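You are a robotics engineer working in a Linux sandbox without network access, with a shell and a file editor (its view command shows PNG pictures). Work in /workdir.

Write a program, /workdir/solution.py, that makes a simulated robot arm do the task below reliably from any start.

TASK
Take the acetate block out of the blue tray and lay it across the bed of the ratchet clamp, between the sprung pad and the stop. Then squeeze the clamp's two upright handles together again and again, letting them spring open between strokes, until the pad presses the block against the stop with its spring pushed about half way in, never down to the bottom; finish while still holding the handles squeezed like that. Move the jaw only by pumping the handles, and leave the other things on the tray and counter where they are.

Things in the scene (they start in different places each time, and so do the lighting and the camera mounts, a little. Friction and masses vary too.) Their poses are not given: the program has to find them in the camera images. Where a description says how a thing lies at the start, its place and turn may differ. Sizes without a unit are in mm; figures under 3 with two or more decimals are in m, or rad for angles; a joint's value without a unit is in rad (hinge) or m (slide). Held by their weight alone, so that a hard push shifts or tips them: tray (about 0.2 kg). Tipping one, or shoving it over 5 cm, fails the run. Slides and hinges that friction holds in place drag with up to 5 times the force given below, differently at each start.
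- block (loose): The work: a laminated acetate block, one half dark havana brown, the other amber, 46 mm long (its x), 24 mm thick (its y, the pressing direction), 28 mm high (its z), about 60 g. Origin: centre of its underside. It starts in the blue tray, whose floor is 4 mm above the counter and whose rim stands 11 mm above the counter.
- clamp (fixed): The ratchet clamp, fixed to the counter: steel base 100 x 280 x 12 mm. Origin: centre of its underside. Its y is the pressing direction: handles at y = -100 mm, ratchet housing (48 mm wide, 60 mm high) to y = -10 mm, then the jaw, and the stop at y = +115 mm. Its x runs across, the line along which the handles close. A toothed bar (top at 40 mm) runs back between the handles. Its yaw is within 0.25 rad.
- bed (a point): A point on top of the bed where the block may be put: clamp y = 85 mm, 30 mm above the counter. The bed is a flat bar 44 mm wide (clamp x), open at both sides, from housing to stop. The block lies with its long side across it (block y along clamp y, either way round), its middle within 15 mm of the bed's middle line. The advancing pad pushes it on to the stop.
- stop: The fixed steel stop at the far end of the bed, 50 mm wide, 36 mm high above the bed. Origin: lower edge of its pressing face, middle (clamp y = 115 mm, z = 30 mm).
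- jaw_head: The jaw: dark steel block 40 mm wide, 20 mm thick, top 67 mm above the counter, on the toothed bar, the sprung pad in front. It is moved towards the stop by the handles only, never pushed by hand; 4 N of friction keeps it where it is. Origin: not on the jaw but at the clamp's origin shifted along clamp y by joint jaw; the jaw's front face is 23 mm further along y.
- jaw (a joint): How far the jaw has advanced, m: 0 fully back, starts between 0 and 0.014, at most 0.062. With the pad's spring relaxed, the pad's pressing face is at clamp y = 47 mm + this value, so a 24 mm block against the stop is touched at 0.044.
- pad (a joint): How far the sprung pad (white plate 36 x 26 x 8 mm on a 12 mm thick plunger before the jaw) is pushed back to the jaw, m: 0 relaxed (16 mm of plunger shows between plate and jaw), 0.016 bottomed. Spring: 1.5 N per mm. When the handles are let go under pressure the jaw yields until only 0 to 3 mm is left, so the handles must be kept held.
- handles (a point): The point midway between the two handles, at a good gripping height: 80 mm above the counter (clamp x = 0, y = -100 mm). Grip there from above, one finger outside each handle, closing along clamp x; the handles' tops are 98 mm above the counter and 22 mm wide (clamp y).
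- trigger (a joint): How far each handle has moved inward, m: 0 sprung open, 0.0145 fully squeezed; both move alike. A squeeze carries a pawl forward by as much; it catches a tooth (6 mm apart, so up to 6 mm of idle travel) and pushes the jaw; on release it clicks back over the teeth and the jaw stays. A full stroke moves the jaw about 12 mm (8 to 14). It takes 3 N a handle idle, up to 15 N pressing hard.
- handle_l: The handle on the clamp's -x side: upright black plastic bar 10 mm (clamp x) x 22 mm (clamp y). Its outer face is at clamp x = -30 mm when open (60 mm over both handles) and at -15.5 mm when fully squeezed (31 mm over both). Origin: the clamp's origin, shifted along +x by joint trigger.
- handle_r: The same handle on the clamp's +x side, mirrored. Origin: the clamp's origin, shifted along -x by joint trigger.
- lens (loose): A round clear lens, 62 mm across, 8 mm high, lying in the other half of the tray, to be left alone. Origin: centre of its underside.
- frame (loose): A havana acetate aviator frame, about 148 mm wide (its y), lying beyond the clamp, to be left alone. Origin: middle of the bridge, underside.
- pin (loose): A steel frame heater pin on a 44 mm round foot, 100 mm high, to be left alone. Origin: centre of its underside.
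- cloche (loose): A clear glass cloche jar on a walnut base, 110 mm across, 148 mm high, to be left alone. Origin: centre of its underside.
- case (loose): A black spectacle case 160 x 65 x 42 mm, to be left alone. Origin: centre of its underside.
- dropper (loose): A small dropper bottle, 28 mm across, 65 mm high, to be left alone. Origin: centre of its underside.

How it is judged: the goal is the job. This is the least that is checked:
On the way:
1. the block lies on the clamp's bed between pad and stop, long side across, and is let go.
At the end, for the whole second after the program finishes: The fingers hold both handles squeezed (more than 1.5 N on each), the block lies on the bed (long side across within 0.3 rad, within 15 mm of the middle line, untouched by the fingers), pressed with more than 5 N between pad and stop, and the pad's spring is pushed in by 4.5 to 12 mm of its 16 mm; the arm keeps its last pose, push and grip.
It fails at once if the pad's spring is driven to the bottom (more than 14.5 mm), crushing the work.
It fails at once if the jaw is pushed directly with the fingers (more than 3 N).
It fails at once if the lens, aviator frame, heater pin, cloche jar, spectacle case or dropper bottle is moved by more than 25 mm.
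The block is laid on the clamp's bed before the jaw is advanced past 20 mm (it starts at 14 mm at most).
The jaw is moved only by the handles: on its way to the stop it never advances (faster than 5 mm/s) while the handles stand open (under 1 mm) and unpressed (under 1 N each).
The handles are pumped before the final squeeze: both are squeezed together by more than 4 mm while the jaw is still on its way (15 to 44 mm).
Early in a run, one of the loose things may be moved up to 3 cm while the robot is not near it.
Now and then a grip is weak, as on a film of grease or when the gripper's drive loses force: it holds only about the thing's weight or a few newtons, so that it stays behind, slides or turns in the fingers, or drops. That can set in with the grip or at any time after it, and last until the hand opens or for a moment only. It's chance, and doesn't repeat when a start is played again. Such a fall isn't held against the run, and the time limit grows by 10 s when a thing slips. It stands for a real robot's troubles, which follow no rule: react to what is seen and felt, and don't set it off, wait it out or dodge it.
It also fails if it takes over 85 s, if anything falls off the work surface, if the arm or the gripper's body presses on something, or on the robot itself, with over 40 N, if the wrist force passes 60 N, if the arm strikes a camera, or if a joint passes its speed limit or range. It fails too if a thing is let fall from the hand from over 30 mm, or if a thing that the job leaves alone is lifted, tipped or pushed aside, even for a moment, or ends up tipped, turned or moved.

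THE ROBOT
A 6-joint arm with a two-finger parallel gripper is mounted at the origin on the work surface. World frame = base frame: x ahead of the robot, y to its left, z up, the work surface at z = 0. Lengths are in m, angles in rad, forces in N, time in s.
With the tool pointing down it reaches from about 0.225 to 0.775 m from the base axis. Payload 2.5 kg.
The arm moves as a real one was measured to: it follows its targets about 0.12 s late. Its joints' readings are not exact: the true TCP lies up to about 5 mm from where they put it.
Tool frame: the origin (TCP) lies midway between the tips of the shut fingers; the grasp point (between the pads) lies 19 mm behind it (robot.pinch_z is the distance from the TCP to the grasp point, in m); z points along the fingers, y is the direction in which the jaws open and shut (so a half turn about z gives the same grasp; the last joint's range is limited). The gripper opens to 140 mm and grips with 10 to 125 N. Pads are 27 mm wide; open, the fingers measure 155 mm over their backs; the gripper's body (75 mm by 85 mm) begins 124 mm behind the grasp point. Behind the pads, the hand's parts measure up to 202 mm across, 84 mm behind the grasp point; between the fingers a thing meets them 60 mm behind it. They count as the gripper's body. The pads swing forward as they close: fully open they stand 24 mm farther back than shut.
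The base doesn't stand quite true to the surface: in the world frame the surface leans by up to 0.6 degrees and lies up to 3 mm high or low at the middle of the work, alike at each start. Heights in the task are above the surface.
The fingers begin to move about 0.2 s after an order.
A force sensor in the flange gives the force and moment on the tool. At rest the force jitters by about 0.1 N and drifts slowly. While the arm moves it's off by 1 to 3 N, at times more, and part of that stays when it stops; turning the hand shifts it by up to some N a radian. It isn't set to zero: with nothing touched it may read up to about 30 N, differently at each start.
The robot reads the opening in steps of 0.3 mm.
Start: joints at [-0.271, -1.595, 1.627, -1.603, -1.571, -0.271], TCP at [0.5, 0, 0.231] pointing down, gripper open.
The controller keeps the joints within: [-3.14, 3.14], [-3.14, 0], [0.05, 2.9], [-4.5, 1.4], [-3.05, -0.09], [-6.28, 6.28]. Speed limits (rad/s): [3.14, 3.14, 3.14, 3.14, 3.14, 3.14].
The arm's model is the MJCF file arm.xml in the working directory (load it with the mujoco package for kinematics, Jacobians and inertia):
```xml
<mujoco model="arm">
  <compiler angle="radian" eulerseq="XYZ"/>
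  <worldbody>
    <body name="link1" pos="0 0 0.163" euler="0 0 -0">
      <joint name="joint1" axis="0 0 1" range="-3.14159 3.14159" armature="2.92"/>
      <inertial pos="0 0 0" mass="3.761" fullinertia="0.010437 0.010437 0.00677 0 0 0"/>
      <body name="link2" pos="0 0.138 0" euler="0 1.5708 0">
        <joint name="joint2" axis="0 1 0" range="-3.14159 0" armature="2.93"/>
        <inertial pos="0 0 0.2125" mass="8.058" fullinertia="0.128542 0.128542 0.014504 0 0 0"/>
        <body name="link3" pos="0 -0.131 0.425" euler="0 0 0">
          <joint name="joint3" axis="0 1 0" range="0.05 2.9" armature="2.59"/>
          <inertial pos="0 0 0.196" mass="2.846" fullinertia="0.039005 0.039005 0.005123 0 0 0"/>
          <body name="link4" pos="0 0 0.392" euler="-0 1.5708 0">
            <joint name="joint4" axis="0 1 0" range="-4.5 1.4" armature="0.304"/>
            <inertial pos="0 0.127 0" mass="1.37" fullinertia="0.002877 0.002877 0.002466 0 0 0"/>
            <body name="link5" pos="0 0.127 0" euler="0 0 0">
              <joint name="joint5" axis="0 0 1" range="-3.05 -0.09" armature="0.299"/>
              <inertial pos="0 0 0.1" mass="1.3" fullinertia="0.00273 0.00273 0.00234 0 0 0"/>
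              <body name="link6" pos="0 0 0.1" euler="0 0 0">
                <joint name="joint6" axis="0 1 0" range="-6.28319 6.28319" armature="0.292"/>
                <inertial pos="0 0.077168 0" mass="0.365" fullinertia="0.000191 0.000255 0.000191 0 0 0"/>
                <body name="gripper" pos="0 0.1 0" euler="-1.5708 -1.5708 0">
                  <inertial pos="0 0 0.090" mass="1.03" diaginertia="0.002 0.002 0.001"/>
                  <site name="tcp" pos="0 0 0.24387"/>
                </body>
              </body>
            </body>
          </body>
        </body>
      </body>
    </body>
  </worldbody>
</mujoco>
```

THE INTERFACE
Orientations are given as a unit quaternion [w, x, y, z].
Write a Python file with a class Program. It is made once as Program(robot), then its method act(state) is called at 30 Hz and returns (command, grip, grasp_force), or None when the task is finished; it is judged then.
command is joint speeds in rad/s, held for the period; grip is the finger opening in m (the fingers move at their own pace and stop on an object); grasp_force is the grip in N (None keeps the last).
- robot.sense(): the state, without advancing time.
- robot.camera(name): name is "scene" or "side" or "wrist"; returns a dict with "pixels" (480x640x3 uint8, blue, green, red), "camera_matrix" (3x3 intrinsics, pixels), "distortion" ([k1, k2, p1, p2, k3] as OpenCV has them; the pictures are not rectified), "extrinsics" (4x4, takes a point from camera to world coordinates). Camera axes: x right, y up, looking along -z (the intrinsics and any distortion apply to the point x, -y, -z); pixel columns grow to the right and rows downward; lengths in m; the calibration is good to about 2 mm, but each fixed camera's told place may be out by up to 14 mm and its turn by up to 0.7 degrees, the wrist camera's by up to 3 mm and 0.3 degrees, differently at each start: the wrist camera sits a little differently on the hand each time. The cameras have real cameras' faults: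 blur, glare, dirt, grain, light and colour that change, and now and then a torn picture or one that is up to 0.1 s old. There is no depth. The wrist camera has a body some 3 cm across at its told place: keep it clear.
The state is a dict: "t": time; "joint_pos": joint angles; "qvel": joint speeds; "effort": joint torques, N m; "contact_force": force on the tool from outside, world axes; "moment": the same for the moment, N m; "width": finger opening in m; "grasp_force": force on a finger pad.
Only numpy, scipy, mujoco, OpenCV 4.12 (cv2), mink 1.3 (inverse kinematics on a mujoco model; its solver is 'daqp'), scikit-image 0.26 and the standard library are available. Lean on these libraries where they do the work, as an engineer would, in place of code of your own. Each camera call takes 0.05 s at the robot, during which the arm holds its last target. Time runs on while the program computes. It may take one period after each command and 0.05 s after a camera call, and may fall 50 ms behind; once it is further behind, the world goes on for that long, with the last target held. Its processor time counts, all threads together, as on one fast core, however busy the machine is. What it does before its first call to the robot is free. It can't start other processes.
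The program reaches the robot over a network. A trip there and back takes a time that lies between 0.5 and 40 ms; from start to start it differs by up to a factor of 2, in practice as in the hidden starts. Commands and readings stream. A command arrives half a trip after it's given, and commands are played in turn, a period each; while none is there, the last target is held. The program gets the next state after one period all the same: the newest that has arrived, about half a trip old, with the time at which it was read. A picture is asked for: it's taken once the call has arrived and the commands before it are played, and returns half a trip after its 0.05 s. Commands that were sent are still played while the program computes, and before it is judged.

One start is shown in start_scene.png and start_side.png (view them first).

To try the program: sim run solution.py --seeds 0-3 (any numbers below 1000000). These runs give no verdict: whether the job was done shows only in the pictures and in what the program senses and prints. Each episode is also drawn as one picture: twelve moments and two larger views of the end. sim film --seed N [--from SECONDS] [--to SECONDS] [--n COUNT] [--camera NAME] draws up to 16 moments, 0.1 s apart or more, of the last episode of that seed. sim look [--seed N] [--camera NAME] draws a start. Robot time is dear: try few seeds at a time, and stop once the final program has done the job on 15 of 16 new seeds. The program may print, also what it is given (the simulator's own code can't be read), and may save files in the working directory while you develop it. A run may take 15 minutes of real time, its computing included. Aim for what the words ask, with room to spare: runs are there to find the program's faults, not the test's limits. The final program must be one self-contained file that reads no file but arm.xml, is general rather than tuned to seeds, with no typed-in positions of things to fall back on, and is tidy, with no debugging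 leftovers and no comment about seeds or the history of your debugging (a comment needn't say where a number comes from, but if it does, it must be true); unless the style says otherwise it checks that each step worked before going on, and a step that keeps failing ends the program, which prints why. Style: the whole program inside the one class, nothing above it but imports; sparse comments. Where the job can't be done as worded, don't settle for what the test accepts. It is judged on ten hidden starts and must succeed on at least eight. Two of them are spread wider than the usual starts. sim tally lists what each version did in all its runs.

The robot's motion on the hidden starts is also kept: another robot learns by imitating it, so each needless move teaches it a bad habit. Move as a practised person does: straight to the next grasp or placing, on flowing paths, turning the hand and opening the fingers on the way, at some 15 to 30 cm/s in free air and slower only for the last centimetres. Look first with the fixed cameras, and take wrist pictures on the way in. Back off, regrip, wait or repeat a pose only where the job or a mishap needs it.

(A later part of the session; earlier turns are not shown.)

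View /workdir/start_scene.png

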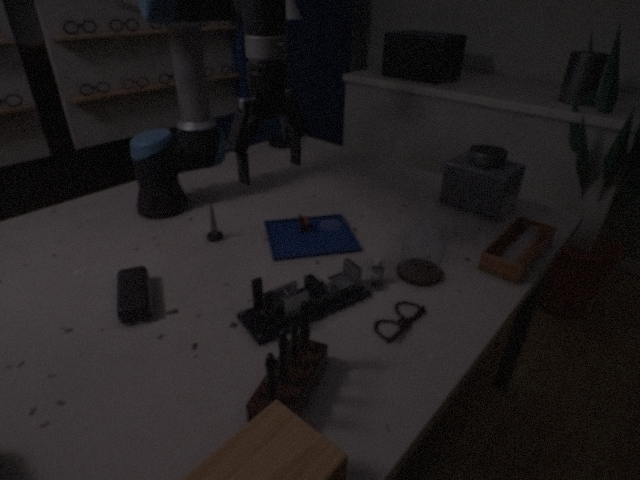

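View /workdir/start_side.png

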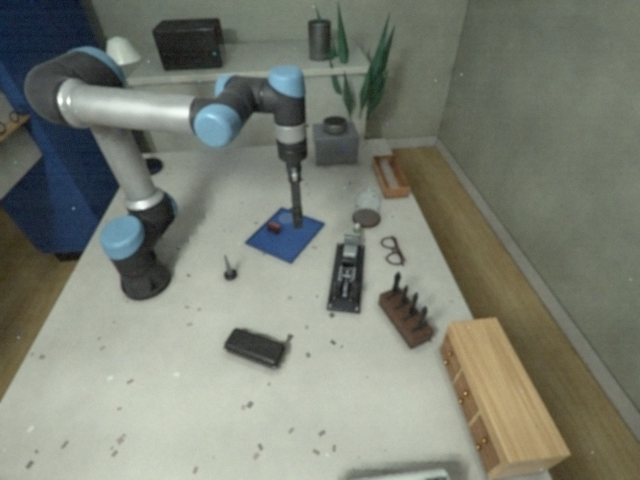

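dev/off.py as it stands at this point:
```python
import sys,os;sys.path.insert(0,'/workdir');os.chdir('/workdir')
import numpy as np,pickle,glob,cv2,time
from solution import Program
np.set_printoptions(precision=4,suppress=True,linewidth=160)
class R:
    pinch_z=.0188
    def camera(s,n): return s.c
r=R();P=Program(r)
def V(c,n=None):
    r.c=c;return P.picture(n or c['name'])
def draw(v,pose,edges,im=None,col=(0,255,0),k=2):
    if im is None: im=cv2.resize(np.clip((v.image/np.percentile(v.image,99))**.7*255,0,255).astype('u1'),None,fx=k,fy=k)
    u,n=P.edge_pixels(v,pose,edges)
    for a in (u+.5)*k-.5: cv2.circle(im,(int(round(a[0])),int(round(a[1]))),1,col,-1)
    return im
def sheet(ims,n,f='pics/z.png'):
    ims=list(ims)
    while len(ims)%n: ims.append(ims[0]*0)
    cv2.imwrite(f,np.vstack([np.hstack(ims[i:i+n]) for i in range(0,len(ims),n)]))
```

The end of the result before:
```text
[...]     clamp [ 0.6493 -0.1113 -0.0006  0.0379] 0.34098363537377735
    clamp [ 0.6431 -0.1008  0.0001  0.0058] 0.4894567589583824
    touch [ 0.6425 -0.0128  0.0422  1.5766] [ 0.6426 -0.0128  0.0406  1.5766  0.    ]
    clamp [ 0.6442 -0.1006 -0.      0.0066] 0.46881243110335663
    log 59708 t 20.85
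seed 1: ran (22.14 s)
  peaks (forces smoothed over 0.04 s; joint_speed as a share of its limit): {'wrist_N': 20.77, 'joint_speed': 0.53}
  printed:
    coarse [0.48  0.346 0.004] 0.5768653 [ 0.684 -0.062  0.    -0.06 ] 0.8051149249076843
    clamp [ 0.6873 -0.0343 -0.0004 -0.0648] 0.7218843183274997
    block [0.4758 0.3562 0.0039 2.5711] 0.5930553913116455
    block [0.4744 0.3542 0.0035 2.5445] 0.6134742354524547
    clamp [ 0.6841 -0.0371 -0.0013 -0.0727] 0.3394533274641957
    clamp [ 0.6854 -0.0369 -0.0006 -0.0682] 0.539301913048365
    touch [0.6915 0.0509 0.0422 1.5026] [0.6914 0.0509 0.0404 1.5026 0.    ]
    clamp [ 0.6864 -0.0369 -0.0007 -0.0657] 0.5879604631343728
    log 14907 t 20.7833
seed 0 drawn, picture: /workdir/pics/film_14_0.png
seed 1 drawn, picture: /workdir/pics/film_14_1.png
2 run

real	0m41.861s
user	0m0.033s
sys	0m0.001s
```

```bash
cd /workdir; python -c "import matplotlib" ; cat > dev/show.py <<'E'
from off import *
d=pickle.load(open(f'data/run_{sys.argv[1]}.pkl','rb'))
ims=[]
for c in d['pics']:
    if c['name']=='wrist':
        im=c['pixels'].astype('f4');im=np.clip((im/np.percentile(im,99))**.7*255,0,255).astype('u1');cv2.putText(im,f"{c['t']:.2f} w={c['width']*1e3:.1f}",(5,20),0,.7,(0,0,255),2);ims.append(cv2.resize(im,None,fx=.8,fy=.8,interpolation=cv2.INTER_AREA))
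a,b=(int(x) for x in sys.argv[2:4]) if len(sys.argv)>2 else (0,99)
sheet(ims[a:b],4,'pics/show.png')
E
cat > dev/tr.py <<'E'
from off import *
d=pickle.load(open(f'data/run_{sys.argv[1]}.pkl','rb'));a,b=float(sys.argv[2]),float(sys.argv[3]);k=int(sys.argv[4]) if len(sys.argv)>4 else 1
S=[s for s in d['st'] if a<=s['t']<=b];z=S[0]['contact_force'];h0=S[0]['hand']
for s in S[::k]: print(f"{s['t']:.2f} g{s['grip']*1e3:5.1f} w{s['width']*1e3:5.1f} gf{s['grasp_force']:5.1f} F",(s['contact_force']-z).round(1),'h',((s['hand']-h0)[:3]*1e3).round(1),'tg',((s['target'][:3]-h0[:3])*1e3).round(1))
E
python dev/show.py 59708; python dev/tr.py 59708 11.2 21 2
```

View /workdir/pics/show.png

View /workdir/pics/film_14_0.png

```text
11.20 g 80.0 w 80.0 gf  0.0 F [0. 0. 0.] h [0. 0. 0.] tg [0.4 0.1 0. ]
11.27 g 80.0 w 80.0 gf  0.0 F [-0.4  0.   0. ] h [0.1 0.1 0. ] tg [0.9 0.2 0. ]
11.33 g 80.0 w 80.0 gf  0.0 F [-0.7 -0.2 -0.2] h [0.4 0.1 0. ] tg [1.2 0.3 0. ]
11.40 g 80.0 w 80.0 gf  0.0 F [-0.6 -0.2  0.4] h [0.8 0.2 0. ] tg [1.2 0.3 0. ]
11.47 g 80.0 w 80.0 gf  0.0 F [-0.7 -0.1 -0.3] h [1.1 0.2 0. ] tg [1.2 0.3 0. ]
11.53 g 80.0 w 80.0 gf  0.0 F [-0.6 -0.2  0.4] h [ 1.1  0.3 -0. ] tg [1.2 0.3 0. ]
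11.60 g 78.8 w 80.0 gf  0.0 F [-0.6 -0.1 -0. ] h [1.2 0.3 0. ] tg [1.2 0.3 0. ]
11.67 g 76.4 w 80.0 gf  0.0 F [-0.6 -0.3  0.1] h [ 1.2  0.3 -0. ] tg [1.2 0.3 0. ]
11.73 g 74.0 w 80.0 gf  0.0 F [-0.2  0.  -0.1] h [1.2 0.3 0. ] tg [1.2 0.3 0. ]
11.80 g 71.6 w 80.0 gf  0.0 F [-0.1  0.1  0.2] h [1.2 0.3 0. ] tg [1.2 0.3 0. ]
11.87 g 69.2 w 77.8 gf  0.0 F [-0.7 -0.3  0.2] h [1.2 0.3 0. ] tg [1.2 0.3 0. ]
11.93 g 66.8 w 75.2 gf  0.0 F [-0.2 -0.1  0. ] h [1.2 0.3 0. ] tg [1.2 0.3 0. ]
12.00 g 64.4 w 72.9 gf  0.0 F [-0.3 -0.   0.1] h [1.2 0.3 0. ] tg [1.2 0.3 0. ]
12.07 g 62.0 w 70.6 gf  0.0 F [-0.  -0.4  0. ] h [1.2 0.3 0. ] tg [1.2 0.3 0. ]
12.13 g 59.6 w 68.0 gf  0.0 F [-0.5 -0.1 -0.2] h [1.2 0.3 0. ] tg [1.3 0.3 0. ]
12.20 g 57.2 w 65.8 gf  0.0 F [-0.2 -0.   0.1] h [1.2 0.3 0. ] tg [1.3 0.3 0. ]
12.27 g 54.8 w 63.2 gf  0.0 F [-0.5 -0.5 -0. ] h [ 1.3  0.3 -0. ] tg [1.3 0.3 0. ]
12.33 g 52.4 w 60.9 gf  3.1 F [-6.6  1.4  5.8] h [1.  0.2 0. ] tg [1.2 0.3 0. ]
12.40 g 50.0 w 59.0 gf  8.2 F [-11.    1.6   9. ] h [0.5 0.1 0.2] tg [0.8 0.3 0. ]
12.47 g 47.6 w 56.4 gf  7.9 F [-10.3   1.6  11.3] h [0.4 0.1 0.5] tg [0.5 0.3 0. ]
12.53 g 45.2 w 54.1 gf  8.1 F [-8.4  1.3 11.5] h [0.4 0.  0.7] tg [0.2 0.3 0. ]
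12.60 g 42.8 w 51.5 gf  8.2 F [-6.5  1.1 12.3] h [0.3 0.  0.9] tg [0.  0.3 0. ]
12.67 g 40.4 w 49.2 gf  8.3 F [-6.3  1.  13. ] h [0.3 0.  1.1] tg [-0.2  0.3  0. ]
12.73 g 38.0 w 47.0 gf  8.4 F [-5.2  1.2 13.9] h [0.3 0.  1.2] tg [-0.4  0.3  0. ]
12.80 g 35.6 w 44.4 gf  8.5 F [-4.   1.7 15.1] h [ 0.2 -0.   1.4] tg [-0.5  0.3  0. ]
12.87 g 33.2 w 42.1 gf  8.6 F [-3.5  1.3 15.7] h [ 0.2 -0.   1.5] tg [-0.6  0.3  0. ]
12.93 g 30.8 w 39.9 gf  8.7 F [-3.2  1.4 15.9] h [ 0.2 -0.   1.6] tg [-0.7  0.3  0. ]
13.00 g 30.0 w 37.3 gf  8.8 F [-2.3  1.  16.1] h [ 0.2 -0.   1.7] tg [-0.7  0.3  0. ]
13.07 g 30.0 w 35.0 gf  8.9 F [-1.4  1.1 16.4] h [ 0.2 -0.1  1.8] tg [-0.8  0.3  0. ]
13.18 g 35.0 w 30.8 gf  9.6 F [-1.8  1.7 18.3] h [ 0.2 -0.1  1.8] tg [-0.8  0.3  0. ]
13.25 g 40.0 w 30.5 gf 11.2 F [-1.5  1.2 18.1] h [ 0.1 -0.1  1.9] tg [-0.9  0.3  0. ]
13.32 g 45.0 w 30.5 gf 11.2 F [-1.   0.8 17.8] h [ 0.1 -0.1  1.8] tg [-0.9  0.3  0. ]
13.38 g 50.0 w 32.4 gf  3.9 F [ 2.8 -0.4  7.1] h [ 0.1 -0.   1.6] tg [-0.8  0.3  0. ]
13.45 g 55.0 w 37.3 gf  2.9 F [ 4.1 -0.7  5.5] h [-0.  0.  1.] tg [-0.7  0.3  0. ]
13.52 g 60.0 w 42.1 gf  2.7 F [ 4.3 -0.6  2.9] h [-0.1  0.1  0.7] tg [-0.5  0.3  0. ]
13.58 g 65.0 w 47.3 gf  2.8 F [ 5.2 -1.   0.3] h [-0.1  0.2  0.4] tg [-0.3  0.3  0. ]
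13.65 g 66.0 w 52.2 gf  2.4 F [ 4.5 -1.2 -1.6] h [-0.1  0.2  0.2] tg [-0.2  0.3  0. ]
13.72 g 66.0 w 57.3 gf  2.5 F [ 4.9 -0.9 -3. ] h [-0.1  0.3  0. ] tg [0.  0.3 0. ]
13.78 g 66.0 w 62.2 gf  0.0 F [-0.  -0.2  0.8] h [-0.1  0.3 -0.1] tg [0.1 0.3 0. ]
13.85 g 66.0 w 65.8 gf  0.0 F [ 0.1 -0.4  0.8] h [-0.   0.3 -0. ] tg [0.1 0.3 0. ]
13.92 g 66.0 w 66.1 gf  0.0 F [-0.3 -0.3  0.7] h [ 0.1  0.3 -0. ] tg [0.2 0.3 0. ]
13.98 g 66.0 w 66.1 gf  0.0 F [-0.1 -0.2  1. ] h [ 0.1  0.3 -0. ] tg [0.2 0.3 0. ]
14.05 g 66.0 w 66.1 gf  0.0 F [-0.4 -0.   0.8] h [ 0.2  0.3 -0. ] tg [0.2 0.3 0. ]
14.12 g 66.0 w 66.1 gf  0.0 F [ 0.1 -0.5  1. ] h [0.2 0.3 0. ] tg [0.2 0.3 0. ]
14.18 g 66.0 w 66.1 gf  0.0 F [-0.  -0.2  0.9] h [0.2 0.3 0. ] tg [0.2 0.3 0. ]
14.25 g 66.0 w 66.1 gf  0.0 F [-0.3 -0.1  1.1] h [0.2 0.3 0. ] tg [0.2 0.3 0. ]
14.32 g 66.0 w 66.1 gf  0.0 F [-0.4 -0.   1. ] h [0.2 0.3 0. ] tg [0.2 0.3 0. ]
14.38 g 66.0 w 66.1 gf  0.0 F [-0.3 -0.3  0.6] h [0.2 0.3 0. ] tg [0.2 0.3 0. ]
14.45 g 66.0 w 66.1 gf  0.0 F [-0.4 -0.3  0.9] h [ 0.2  0.3 -0. ] tg [0.3 0.3 0. ]
14.52 g 66.0 w 66.1 gf  0.0 F [-0.5 -0.2  0.8] h [0.2 0.3 0. ] tg [0.3 0.3 0. ]
14.58 g 66.0 w 66.1 gf  0.0 F [-0.1  0.   0.5] h [0.3 0.3 0. ] tg [0.3 0.3 0. ]
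14.65 g 64.8 w 66.1 gf  0.0 F [-0.3 -0.3  0.7] h [0.3 0.3 0. ] tg [0.3 0.3 0. ]
14.77 g 62.4 w 66.1 gf  0.0 F [-0.  -0.2  0.8] h [0.3 0.3 0. ] tg [0.3 0.3 0. ]
14.83 g 60.0 w 66.1 gf  0.0 F [-0.5 -0.3  0.7] h [ 0.3  0.3 -0. ] tg [0.3 0.3 0. ]
14.90 g 57.6 w 66.1 gf  0.0 F [-0.4 -0.4  0.8] h [ 0.3  0.3 -0. ] tg [0.3 0.3 0. ]
14.97 g 55.2 w 63.8 gf  0.0 F [-0.3 -0.4  0.9] h [0.3 0.3 0. ] tg [0.3 0.3 0. ]
15.03 g 52.8 w 61.2 gf  0.0 F [-0.1 -0.5  0.8] h [0.3 0.3 0. ] tg [0.3 0.3 0. ]
15.10 g 50.4 w 59.0 gf  2.5 F [-2.1  0.5  3.6] h [0.3 0.2 0.1] tg [0.3 0.3 0. ]
15.17 g 48.0 w 56.7 gf  2.3 F [-3.3  0.3  5.4] h [0.3 0.2 0.3] tg [0.2 0.3 0. ]
15.23 g 45.6 w 54.1 gf  2.1 F [-2.4 -0.6  4.8] h [0.3 0.1 0.4] tg [0.1 0.3 0. ]
15.30 g 43.2 w 51.8 gf  2.2 F [-2.  -0.4  4.9] h [0.2 0.1 0.4] tg [0.1 0.3 0. ]
15.37 g 40.8 w 49.6 gf  2.3 F [-2.1 -0.4  4.7] h [0.2 0.1 0.4] tg [0.  0.3 0. ]
15.43 g 38.4 w 47.0 gf  2.4 F [-1.9 -0.7  5.1] h [0.2 0.  0.5] tg [-0.   0.3  0. ]
15.50 g 36.0 w 44.7 gf  2.8 F [-1.8 -1.   5.6] h [0.2 0.  0.5] tg [-0.   0.3  0. ]
15.57 g 33.6 w 42.4 gf  8.8 F [-3.2 -0.6  8.1] h [0.2 0.  0.7] tg [-0.1  0.3  0. ]
15.63 g 31.2 w 40.2 gf  8.8 F [-2.9 -0.4 10. ] h [ 0.2 -0.   0.9] tg [-0.2  0.3  0. ]
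15.70 g 30.0 w 37.6 gf  8.9 F [-3.  -0.  11.7] h [ 0.2 -0.   1. ] tg [-0.3  0.3  0. ]
15.77 g 30.0 w 35.3 gf  9.0 F [-2.8  0.  12.9] h [ 0.2 -0.   1.1] tg [-0.4  0.3  0. ]
15.83 g 30.0 w 33.0 gf  9.1 F [-3.   0.6 13.8] h [ 0.2 -0.   1.2] tg [-0.4  0.3  0. ]
15.90 g 30.0 w 30.5 gf  9.9 F [-3.3  0.5 14.6] h [ 0.2 -0.   1.3] tg [-0.5  0.3  0. ]
15.97 g 30.0 w 30.5 gf 11.1 F [-2.1  0.9 13.4] h [ 0.1 -0.   1.4] tg [-0.6  0.3  0. ]
16.03 g 30.0 w 30.5 gf 11.1 F [-1.5  0.6 13.3] h [ 0.1 -0.   1.3] tg [-0.6  0.3  0. ]
16.10 g 30.0 w 30.5 gf 11.1 F [-0.7  0.8 13.2] h [ 0.1 -0.   1.3] tg [-0.6  0.3  0. ]
16.17 g 30.0 w 30.5 gf 11.1 F [-0.8  0.7 12.9] h [ 0.1 -0.   1.4] tg [-0.6  0.3  0. ]
16.28 g 35.0 w 30.5 gf 11.1 F [-1.   0.8 12.4] h [ 0.1 -0.   1.4] tg [-0.6  0.3  0. ]
16.35 g 40.0 w 30.5 gf 11.1 F [-0.6  0.8 12.7] h [ 0.1 -0.   1.4] tg [-0.6  0.3  0. ]
16.42 g 45.0 w 30.5 gf 11.1 F [-0.4  0.3 12.7] h [ 0.1 -0.   1.4] tg [-0.6  0.3  0. ]
16.48 g 50.0 w 32.4 gf  3.9 F [ 1.7 -0.2  7.1] h [ 0.1 -0.   1.2] tg [-0.6  0.3  0. ]
16.55 g 55.0 w 37.3 gf  2.5 F [ 2.9 -0.4  3.9] h [0.  0.  0.8] tg [-0.5  0.3  0. ]
16.62 g 60.0 w 42.1 gf  2.7 F [ 4.3 -1.2  1.3] h [-0.   0.1  0.5] tg [-0.4  0.3  0. ]
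16.68 g 65.0 w 47.3 gf  3.1 F [ 4.7 -0.8 -1.1] h [-0.   0.2  0.3] tg [-0.2  0.3  0. ]
16.75 g 66.0 w 52.2 gf  2.4 F [ 4.3 -0.2 -2.1] h [-0.   0.3  0.1] tg [-0.   0.3  0. ]
16.82 g 66.0 w 57.3 gf  2.8 F [ 5.  -0.2 -3.6] h [ 0.   0.3 -0. ] tg [0.2 0.3 0. ]
16.88 g 66.0 w 62.2 gf  0.0 F [ 0.3 -0.4  0.7] h [ 0.   0.3 -0.1] tg [0.2 0.3 0. ]
16.95 g 66.0 w 65.8 gf  0.0 F [ 0.2 -0.6  0.5] h [ 0.1  0.3 -0. ] tg [0.3 0.3 0. ]
17.02 g 66.0 w 66.1 gf  0.0 F [ 0.3 -0.4  0.5] h [ 0.2  0.3 -0. ] tg [0.3 0.3 0. ]
17.08 g 66.0 w 66.1 gf  0.0 F [ 0.3 -0.5  0.8] h [ 0.3  0.3 -0. ] tg [0.3 0.3 0. ]
17.15 g 66.0 w 66.1 gf  0.0 F [-0.3 -0.8  0.5] h [ 0.3  0.3 -0. ] tg [0.4 0.3 0. ]
17.22 g 66.0 w 66.1 gf  0.0 F [ 0.2 -0.5  0.5] h [0.3 0.3 0. ] tg [0.4 0.3 0. ]
17.28 g 66.0 w 66.1 gf  0.0 F [ 0.2 -0.2  0.6] h [0.4 0.3 0. ] tg [0.4 0.3 0. ]
17.35 g 66.0 w 66.1 gf  0.0 F [ 0.2 -0.6  0.4] h [0.4 0.3 0. ] tg [0.4 0.3 0. ]
17.42 g 66.0 w 66.1 gf  0.0 F [ 0.  -0.7  0.3] h [ 0.4  0.3 -0. ] tg [0.4 0.3 0. ]
17.48 g 66.0 w 66.1 gf  0.0 F [-0.1 -0.7  0.2] h [0.4 0.3 0. ] tg [0.5 0.3 0. ]
17.55 g 66.0 w 66.1 gf  0.0 F [ 0.2 -0.7  0.3] h [ 0.4  0.3 -0. ] tg [0.5 0.3 0. ]
17.62 g 66.0 w 66.1 gf  0.0 F [-0.  -0.9  0.2] h [0.5 0.3 0. ] tg [0.5 0.3 0. ]
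17.68 g 66.0 w 66.1 gf  0.0 F [-0.4 -0.7  0.3] h [0.5 0.3 0. ] tg [0.5 0.3 0. ]
17.75 g 64.8 w 66.1 gf  0.0 F [-0.2 -0.7  0.2] h [0.5 0.3 0. ] tg [0.5 0.3 0. ]
17.87 g 62.4 w 66.1 gf  0.0 F [-0.2 -1.   0.4] h [0.5 0.3 0. ] tg [0.5 0.3 0. ]
17.93 g 60.0 w 66.1 gf  0.0 F [-0.1 -0.6  0.5] h [0.5 0.3 0. ] tg [0.5 0.3 0. ]
18.00 g 57.6 w 66.1 gf  0.0 F [ 0.  -0.5  0.6] h [0.5 0.3 0. ] tg [0.6 0.3 0. ]
18.07 g 55.2 w 63.8 gf  0.0 F [-0.2 -0.4  0.6] h [0.5 0.3 0. ] tg [0.6 0.3 0. ]
18.13 g 52.8 w 61.2 gf  0.0 F [-0.1 -0.6  0.6] h [0.6 0.3 0. ] tg [0.6 0.3 0. ]
18.20 g 50.4 w 59.0 gf  2.5 F [-4.3 -0.2  3.8] h [0.3 0.2 0.1] tg [0.5 0.3 0. ]
18.27 g 48.0 w 56.7 gf  2.5 F [-4.5 -0.1  4.3] h [0.3 0.2 0.2] tg [0.3 0.3 0. ]
18.33 g 45.6 w 54.1 gf  2.2 F [-3.3 -1.   4. ] h [0.3 0.1 0.3] tg [0.3 0.3 0. ]
18.40 g 44.0 w 51.8 gf  2.2 F [-2.7 -1.   4.2] h [0.3 0.1 0.3] tg [0.2 0.3 0. ]
18.47 g 44.0 w 49.6 gf  2.3 F [-2.4 -1.2  4.3] h [0.2 0.  0.4] tg [0.1 0.3 0. ]
18.53 g 44.0 w 47.0 gf  2.4 F [-2.  -1.1  5. ] h [0.2 0.  0.4] tg [0.1 0.3 0. ]
18.60 g 44.0 w 44.7 gf  2.8 F [-2.2 -1.   5.7] h [0.2 0.  0.5] tg [-0.   0.3  0. ]
18.67 g 44.0 w 44.1 gf  4.1 F [-2.4 -1.   5.6] h [0.2 0.  0.5] tg [-0.1  0.3  0. ]
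18.73 g 44.0 w 44.1 gf  4.0 F [-1.6 -0.7  5.6] h [0.2 0.  0.6] tg [-0.1  0.3  0. ]
18.80 g 44.0 w 44.1 gf  4.0 F [-1.4 -1.1  4.8] h [0.2 0.  0.5] tg [-0.1  0.3  0. ]
18.87 g 44.0 w 44.1 gf  4.0 F [-0.8 -1.2  5.2] h [0.2 0.  0.6] tg [-0.1  0.3  0. ]
18.93 g 44.0 w 44.1 gf  4.0 F [-0.7 -1.2  4.8] h [0.1 0.  0.6] tg [-0.1  0.3  0. ]
19.00 g 44.0 w 44.1 gf  4.0 F [-0.8 -1.6  5. ] h [0.1 0.  0.5] tg [-0.2  0.3  0. ]
19.07 g 44.0 w 44.1 gf  4.0 F [-0.5 -1.2  4.8] h [0.1 0.  0.5] tg [-0.2  0.3  0. ]
19.13 g 44.0 w 44.1 gf  4.0 F [-0.2 -1.2  4.9] h [0.1 0.  0.5] tg [-0.1  0.3  0. ]
19.20 g 44.0 w 44.1 gf  4.0 F [-0.3 -1.5  4.9] h [0.1 0.  0.6] tg [-0.1  0.3  0. ]
19.27 g 44.0 w 44.1 gf  4.0 F [-0.5 -1.2  4.8] h [0.1 0.  0.6] tg [-0.1  0.3  0. ]
19.38 g 49.0 w 44.1 gf  4.0 F [-0.8 -0.9  5.2] h [0.1 0.  0.5] tg [-0.1  0.3  0. ]
19.45 g 54.0 w 44.1 gf  4.0 F [-0.8 -1.2  5.2] h [0.2 0.  0.5] tg [-0.1  0.3  0. ]
19.52 g 59.0 w 44.1 gf  4.0 F [-0.6 -1.1  5.2] h [0.1 0.  0.6] tg [-0.1  0.3  0. ]
19.58 g 64.0 w 46.3 gf  2.7 F [ 1.  -1.6  2.3] h [0.1 0.1 0.4] tg [-0.1  0.3  0. ]
19.65 g 66.0 w 51.2 gf  1.8 F [ 2.2 -1.4 -1. ] h [0.1 0.1 0.2] tg [-0.   0.3  0. ]
19.72 g 66.0 w 56.1 gf  2.0 F [ 2.6 -1.3 -2.4] h [0.1 0.2 0. ] tg [0.1 0.3 0. ]
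19.78 g 66.0 w 61.2 gf  0.0 F [ 0.2 -0.3  1. ] h [ 0.   0.3 -0.1] tg [0.1 0.3 0. ]
19.85 g 66.0 w 65.8 gf  0.0 F [-0.2 -0.6  0.7] h [ 0.1  0.3 -0. ] tg [0.2 0.3 0. ]
19.92 g 66.0 w 66.1 gf  0.0 F [ 0.  -0.6  0.8] h [ 0.1  0.3 -0. ] tg [0.2 0.3 0. ]
19.98 g 66.0 w 66.1 gf  0.0 F [-0.3 -0.7  0.8] h [ 0.1  0.3 -0. ] tg [0.2 0.3 0. ]
20.05 g 66.0 w 66.1 gf  0.0 F [-0.3 -0.5  0.7] h [0.2 0.3 0. ] tg [0.2 0.3 0. ]
20.12 g 66.0 w 66.1 gf  0.0 F [-0.4 -0.4  1.1] h [0.2 0.3 0. ] tg [0.2 0.3 0. ]
20.18 g 66.0 w 66.1 gf  0.0 F [ 0.  -0.4  0.8] h [ 0.2  0.3 -0. ] tg [0.2 0.3 0. ]
20.25 g 66.0 w 66.1 gf  0.0 F [-0.1 -0.4  0.9] h [ 0.2  0.3 -0. ] tg [0.2 0.3 0. ]
20.32 g 66.0 w 66.1 gf  0.0 F [-0.  -0.6  1.2] h [0.2 0.3 0. ] tg [0.2 0.3 0. ]
20.38 g 66.0 w 66.1 gf  0.0 F [-0.  -0.4  0.9] h [0.2 0.3 0. ] tg [0.3 0.3 0. ]
20.45 g 66.0 w 66.1 gf  0.0 F [ 0.  -0.5  1. ] h [0.2 0.3 0. ] tg [0.3 0.3 0. ]
20.52 g 66.0 w 66.1 gf  0.0 F [-0.1 -0.6  0.9] h [0.3 0.3 0. ] tg [0.3 0.3 0. ]
20.58 g 66.0 w 66.1 gf  0.0 F [ 0.  -0.3  0.9] h [0.3 0.3 0. ] tg [0.3 0.3 0. ]
20.65 g 66.0 w 66.1 gf  0.0 F [ 0.1 -0.4  0.9] h [ 0.3  0.3 -0. ] tg [0.3 0.3 0. ]
20.72 g 66.0 w 66.1 gf  0.0 F [ 0.1 -0.5  0.9] h [0.3 0.3 0. ] tg [0.4 0.3 0. ]
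20.78 g 66.0 w 66.1 gf  0.0 F [-0.  -0.6  0.7] h [0.3 0.3 0. ] tg [0.4 0.3 0. ]
20.85 g 66.0 w 66.1 gf  0.0 F [-0.1 -0.7  1.1] h [0.4 0.3 0. ] tg [0.4 0.3 0. ]
Traceback (most recent call last):
  File "<string>", line 1, in <module>
    import matplotlib
ModuleNotFoundError: No module named 'matplotlib'
```

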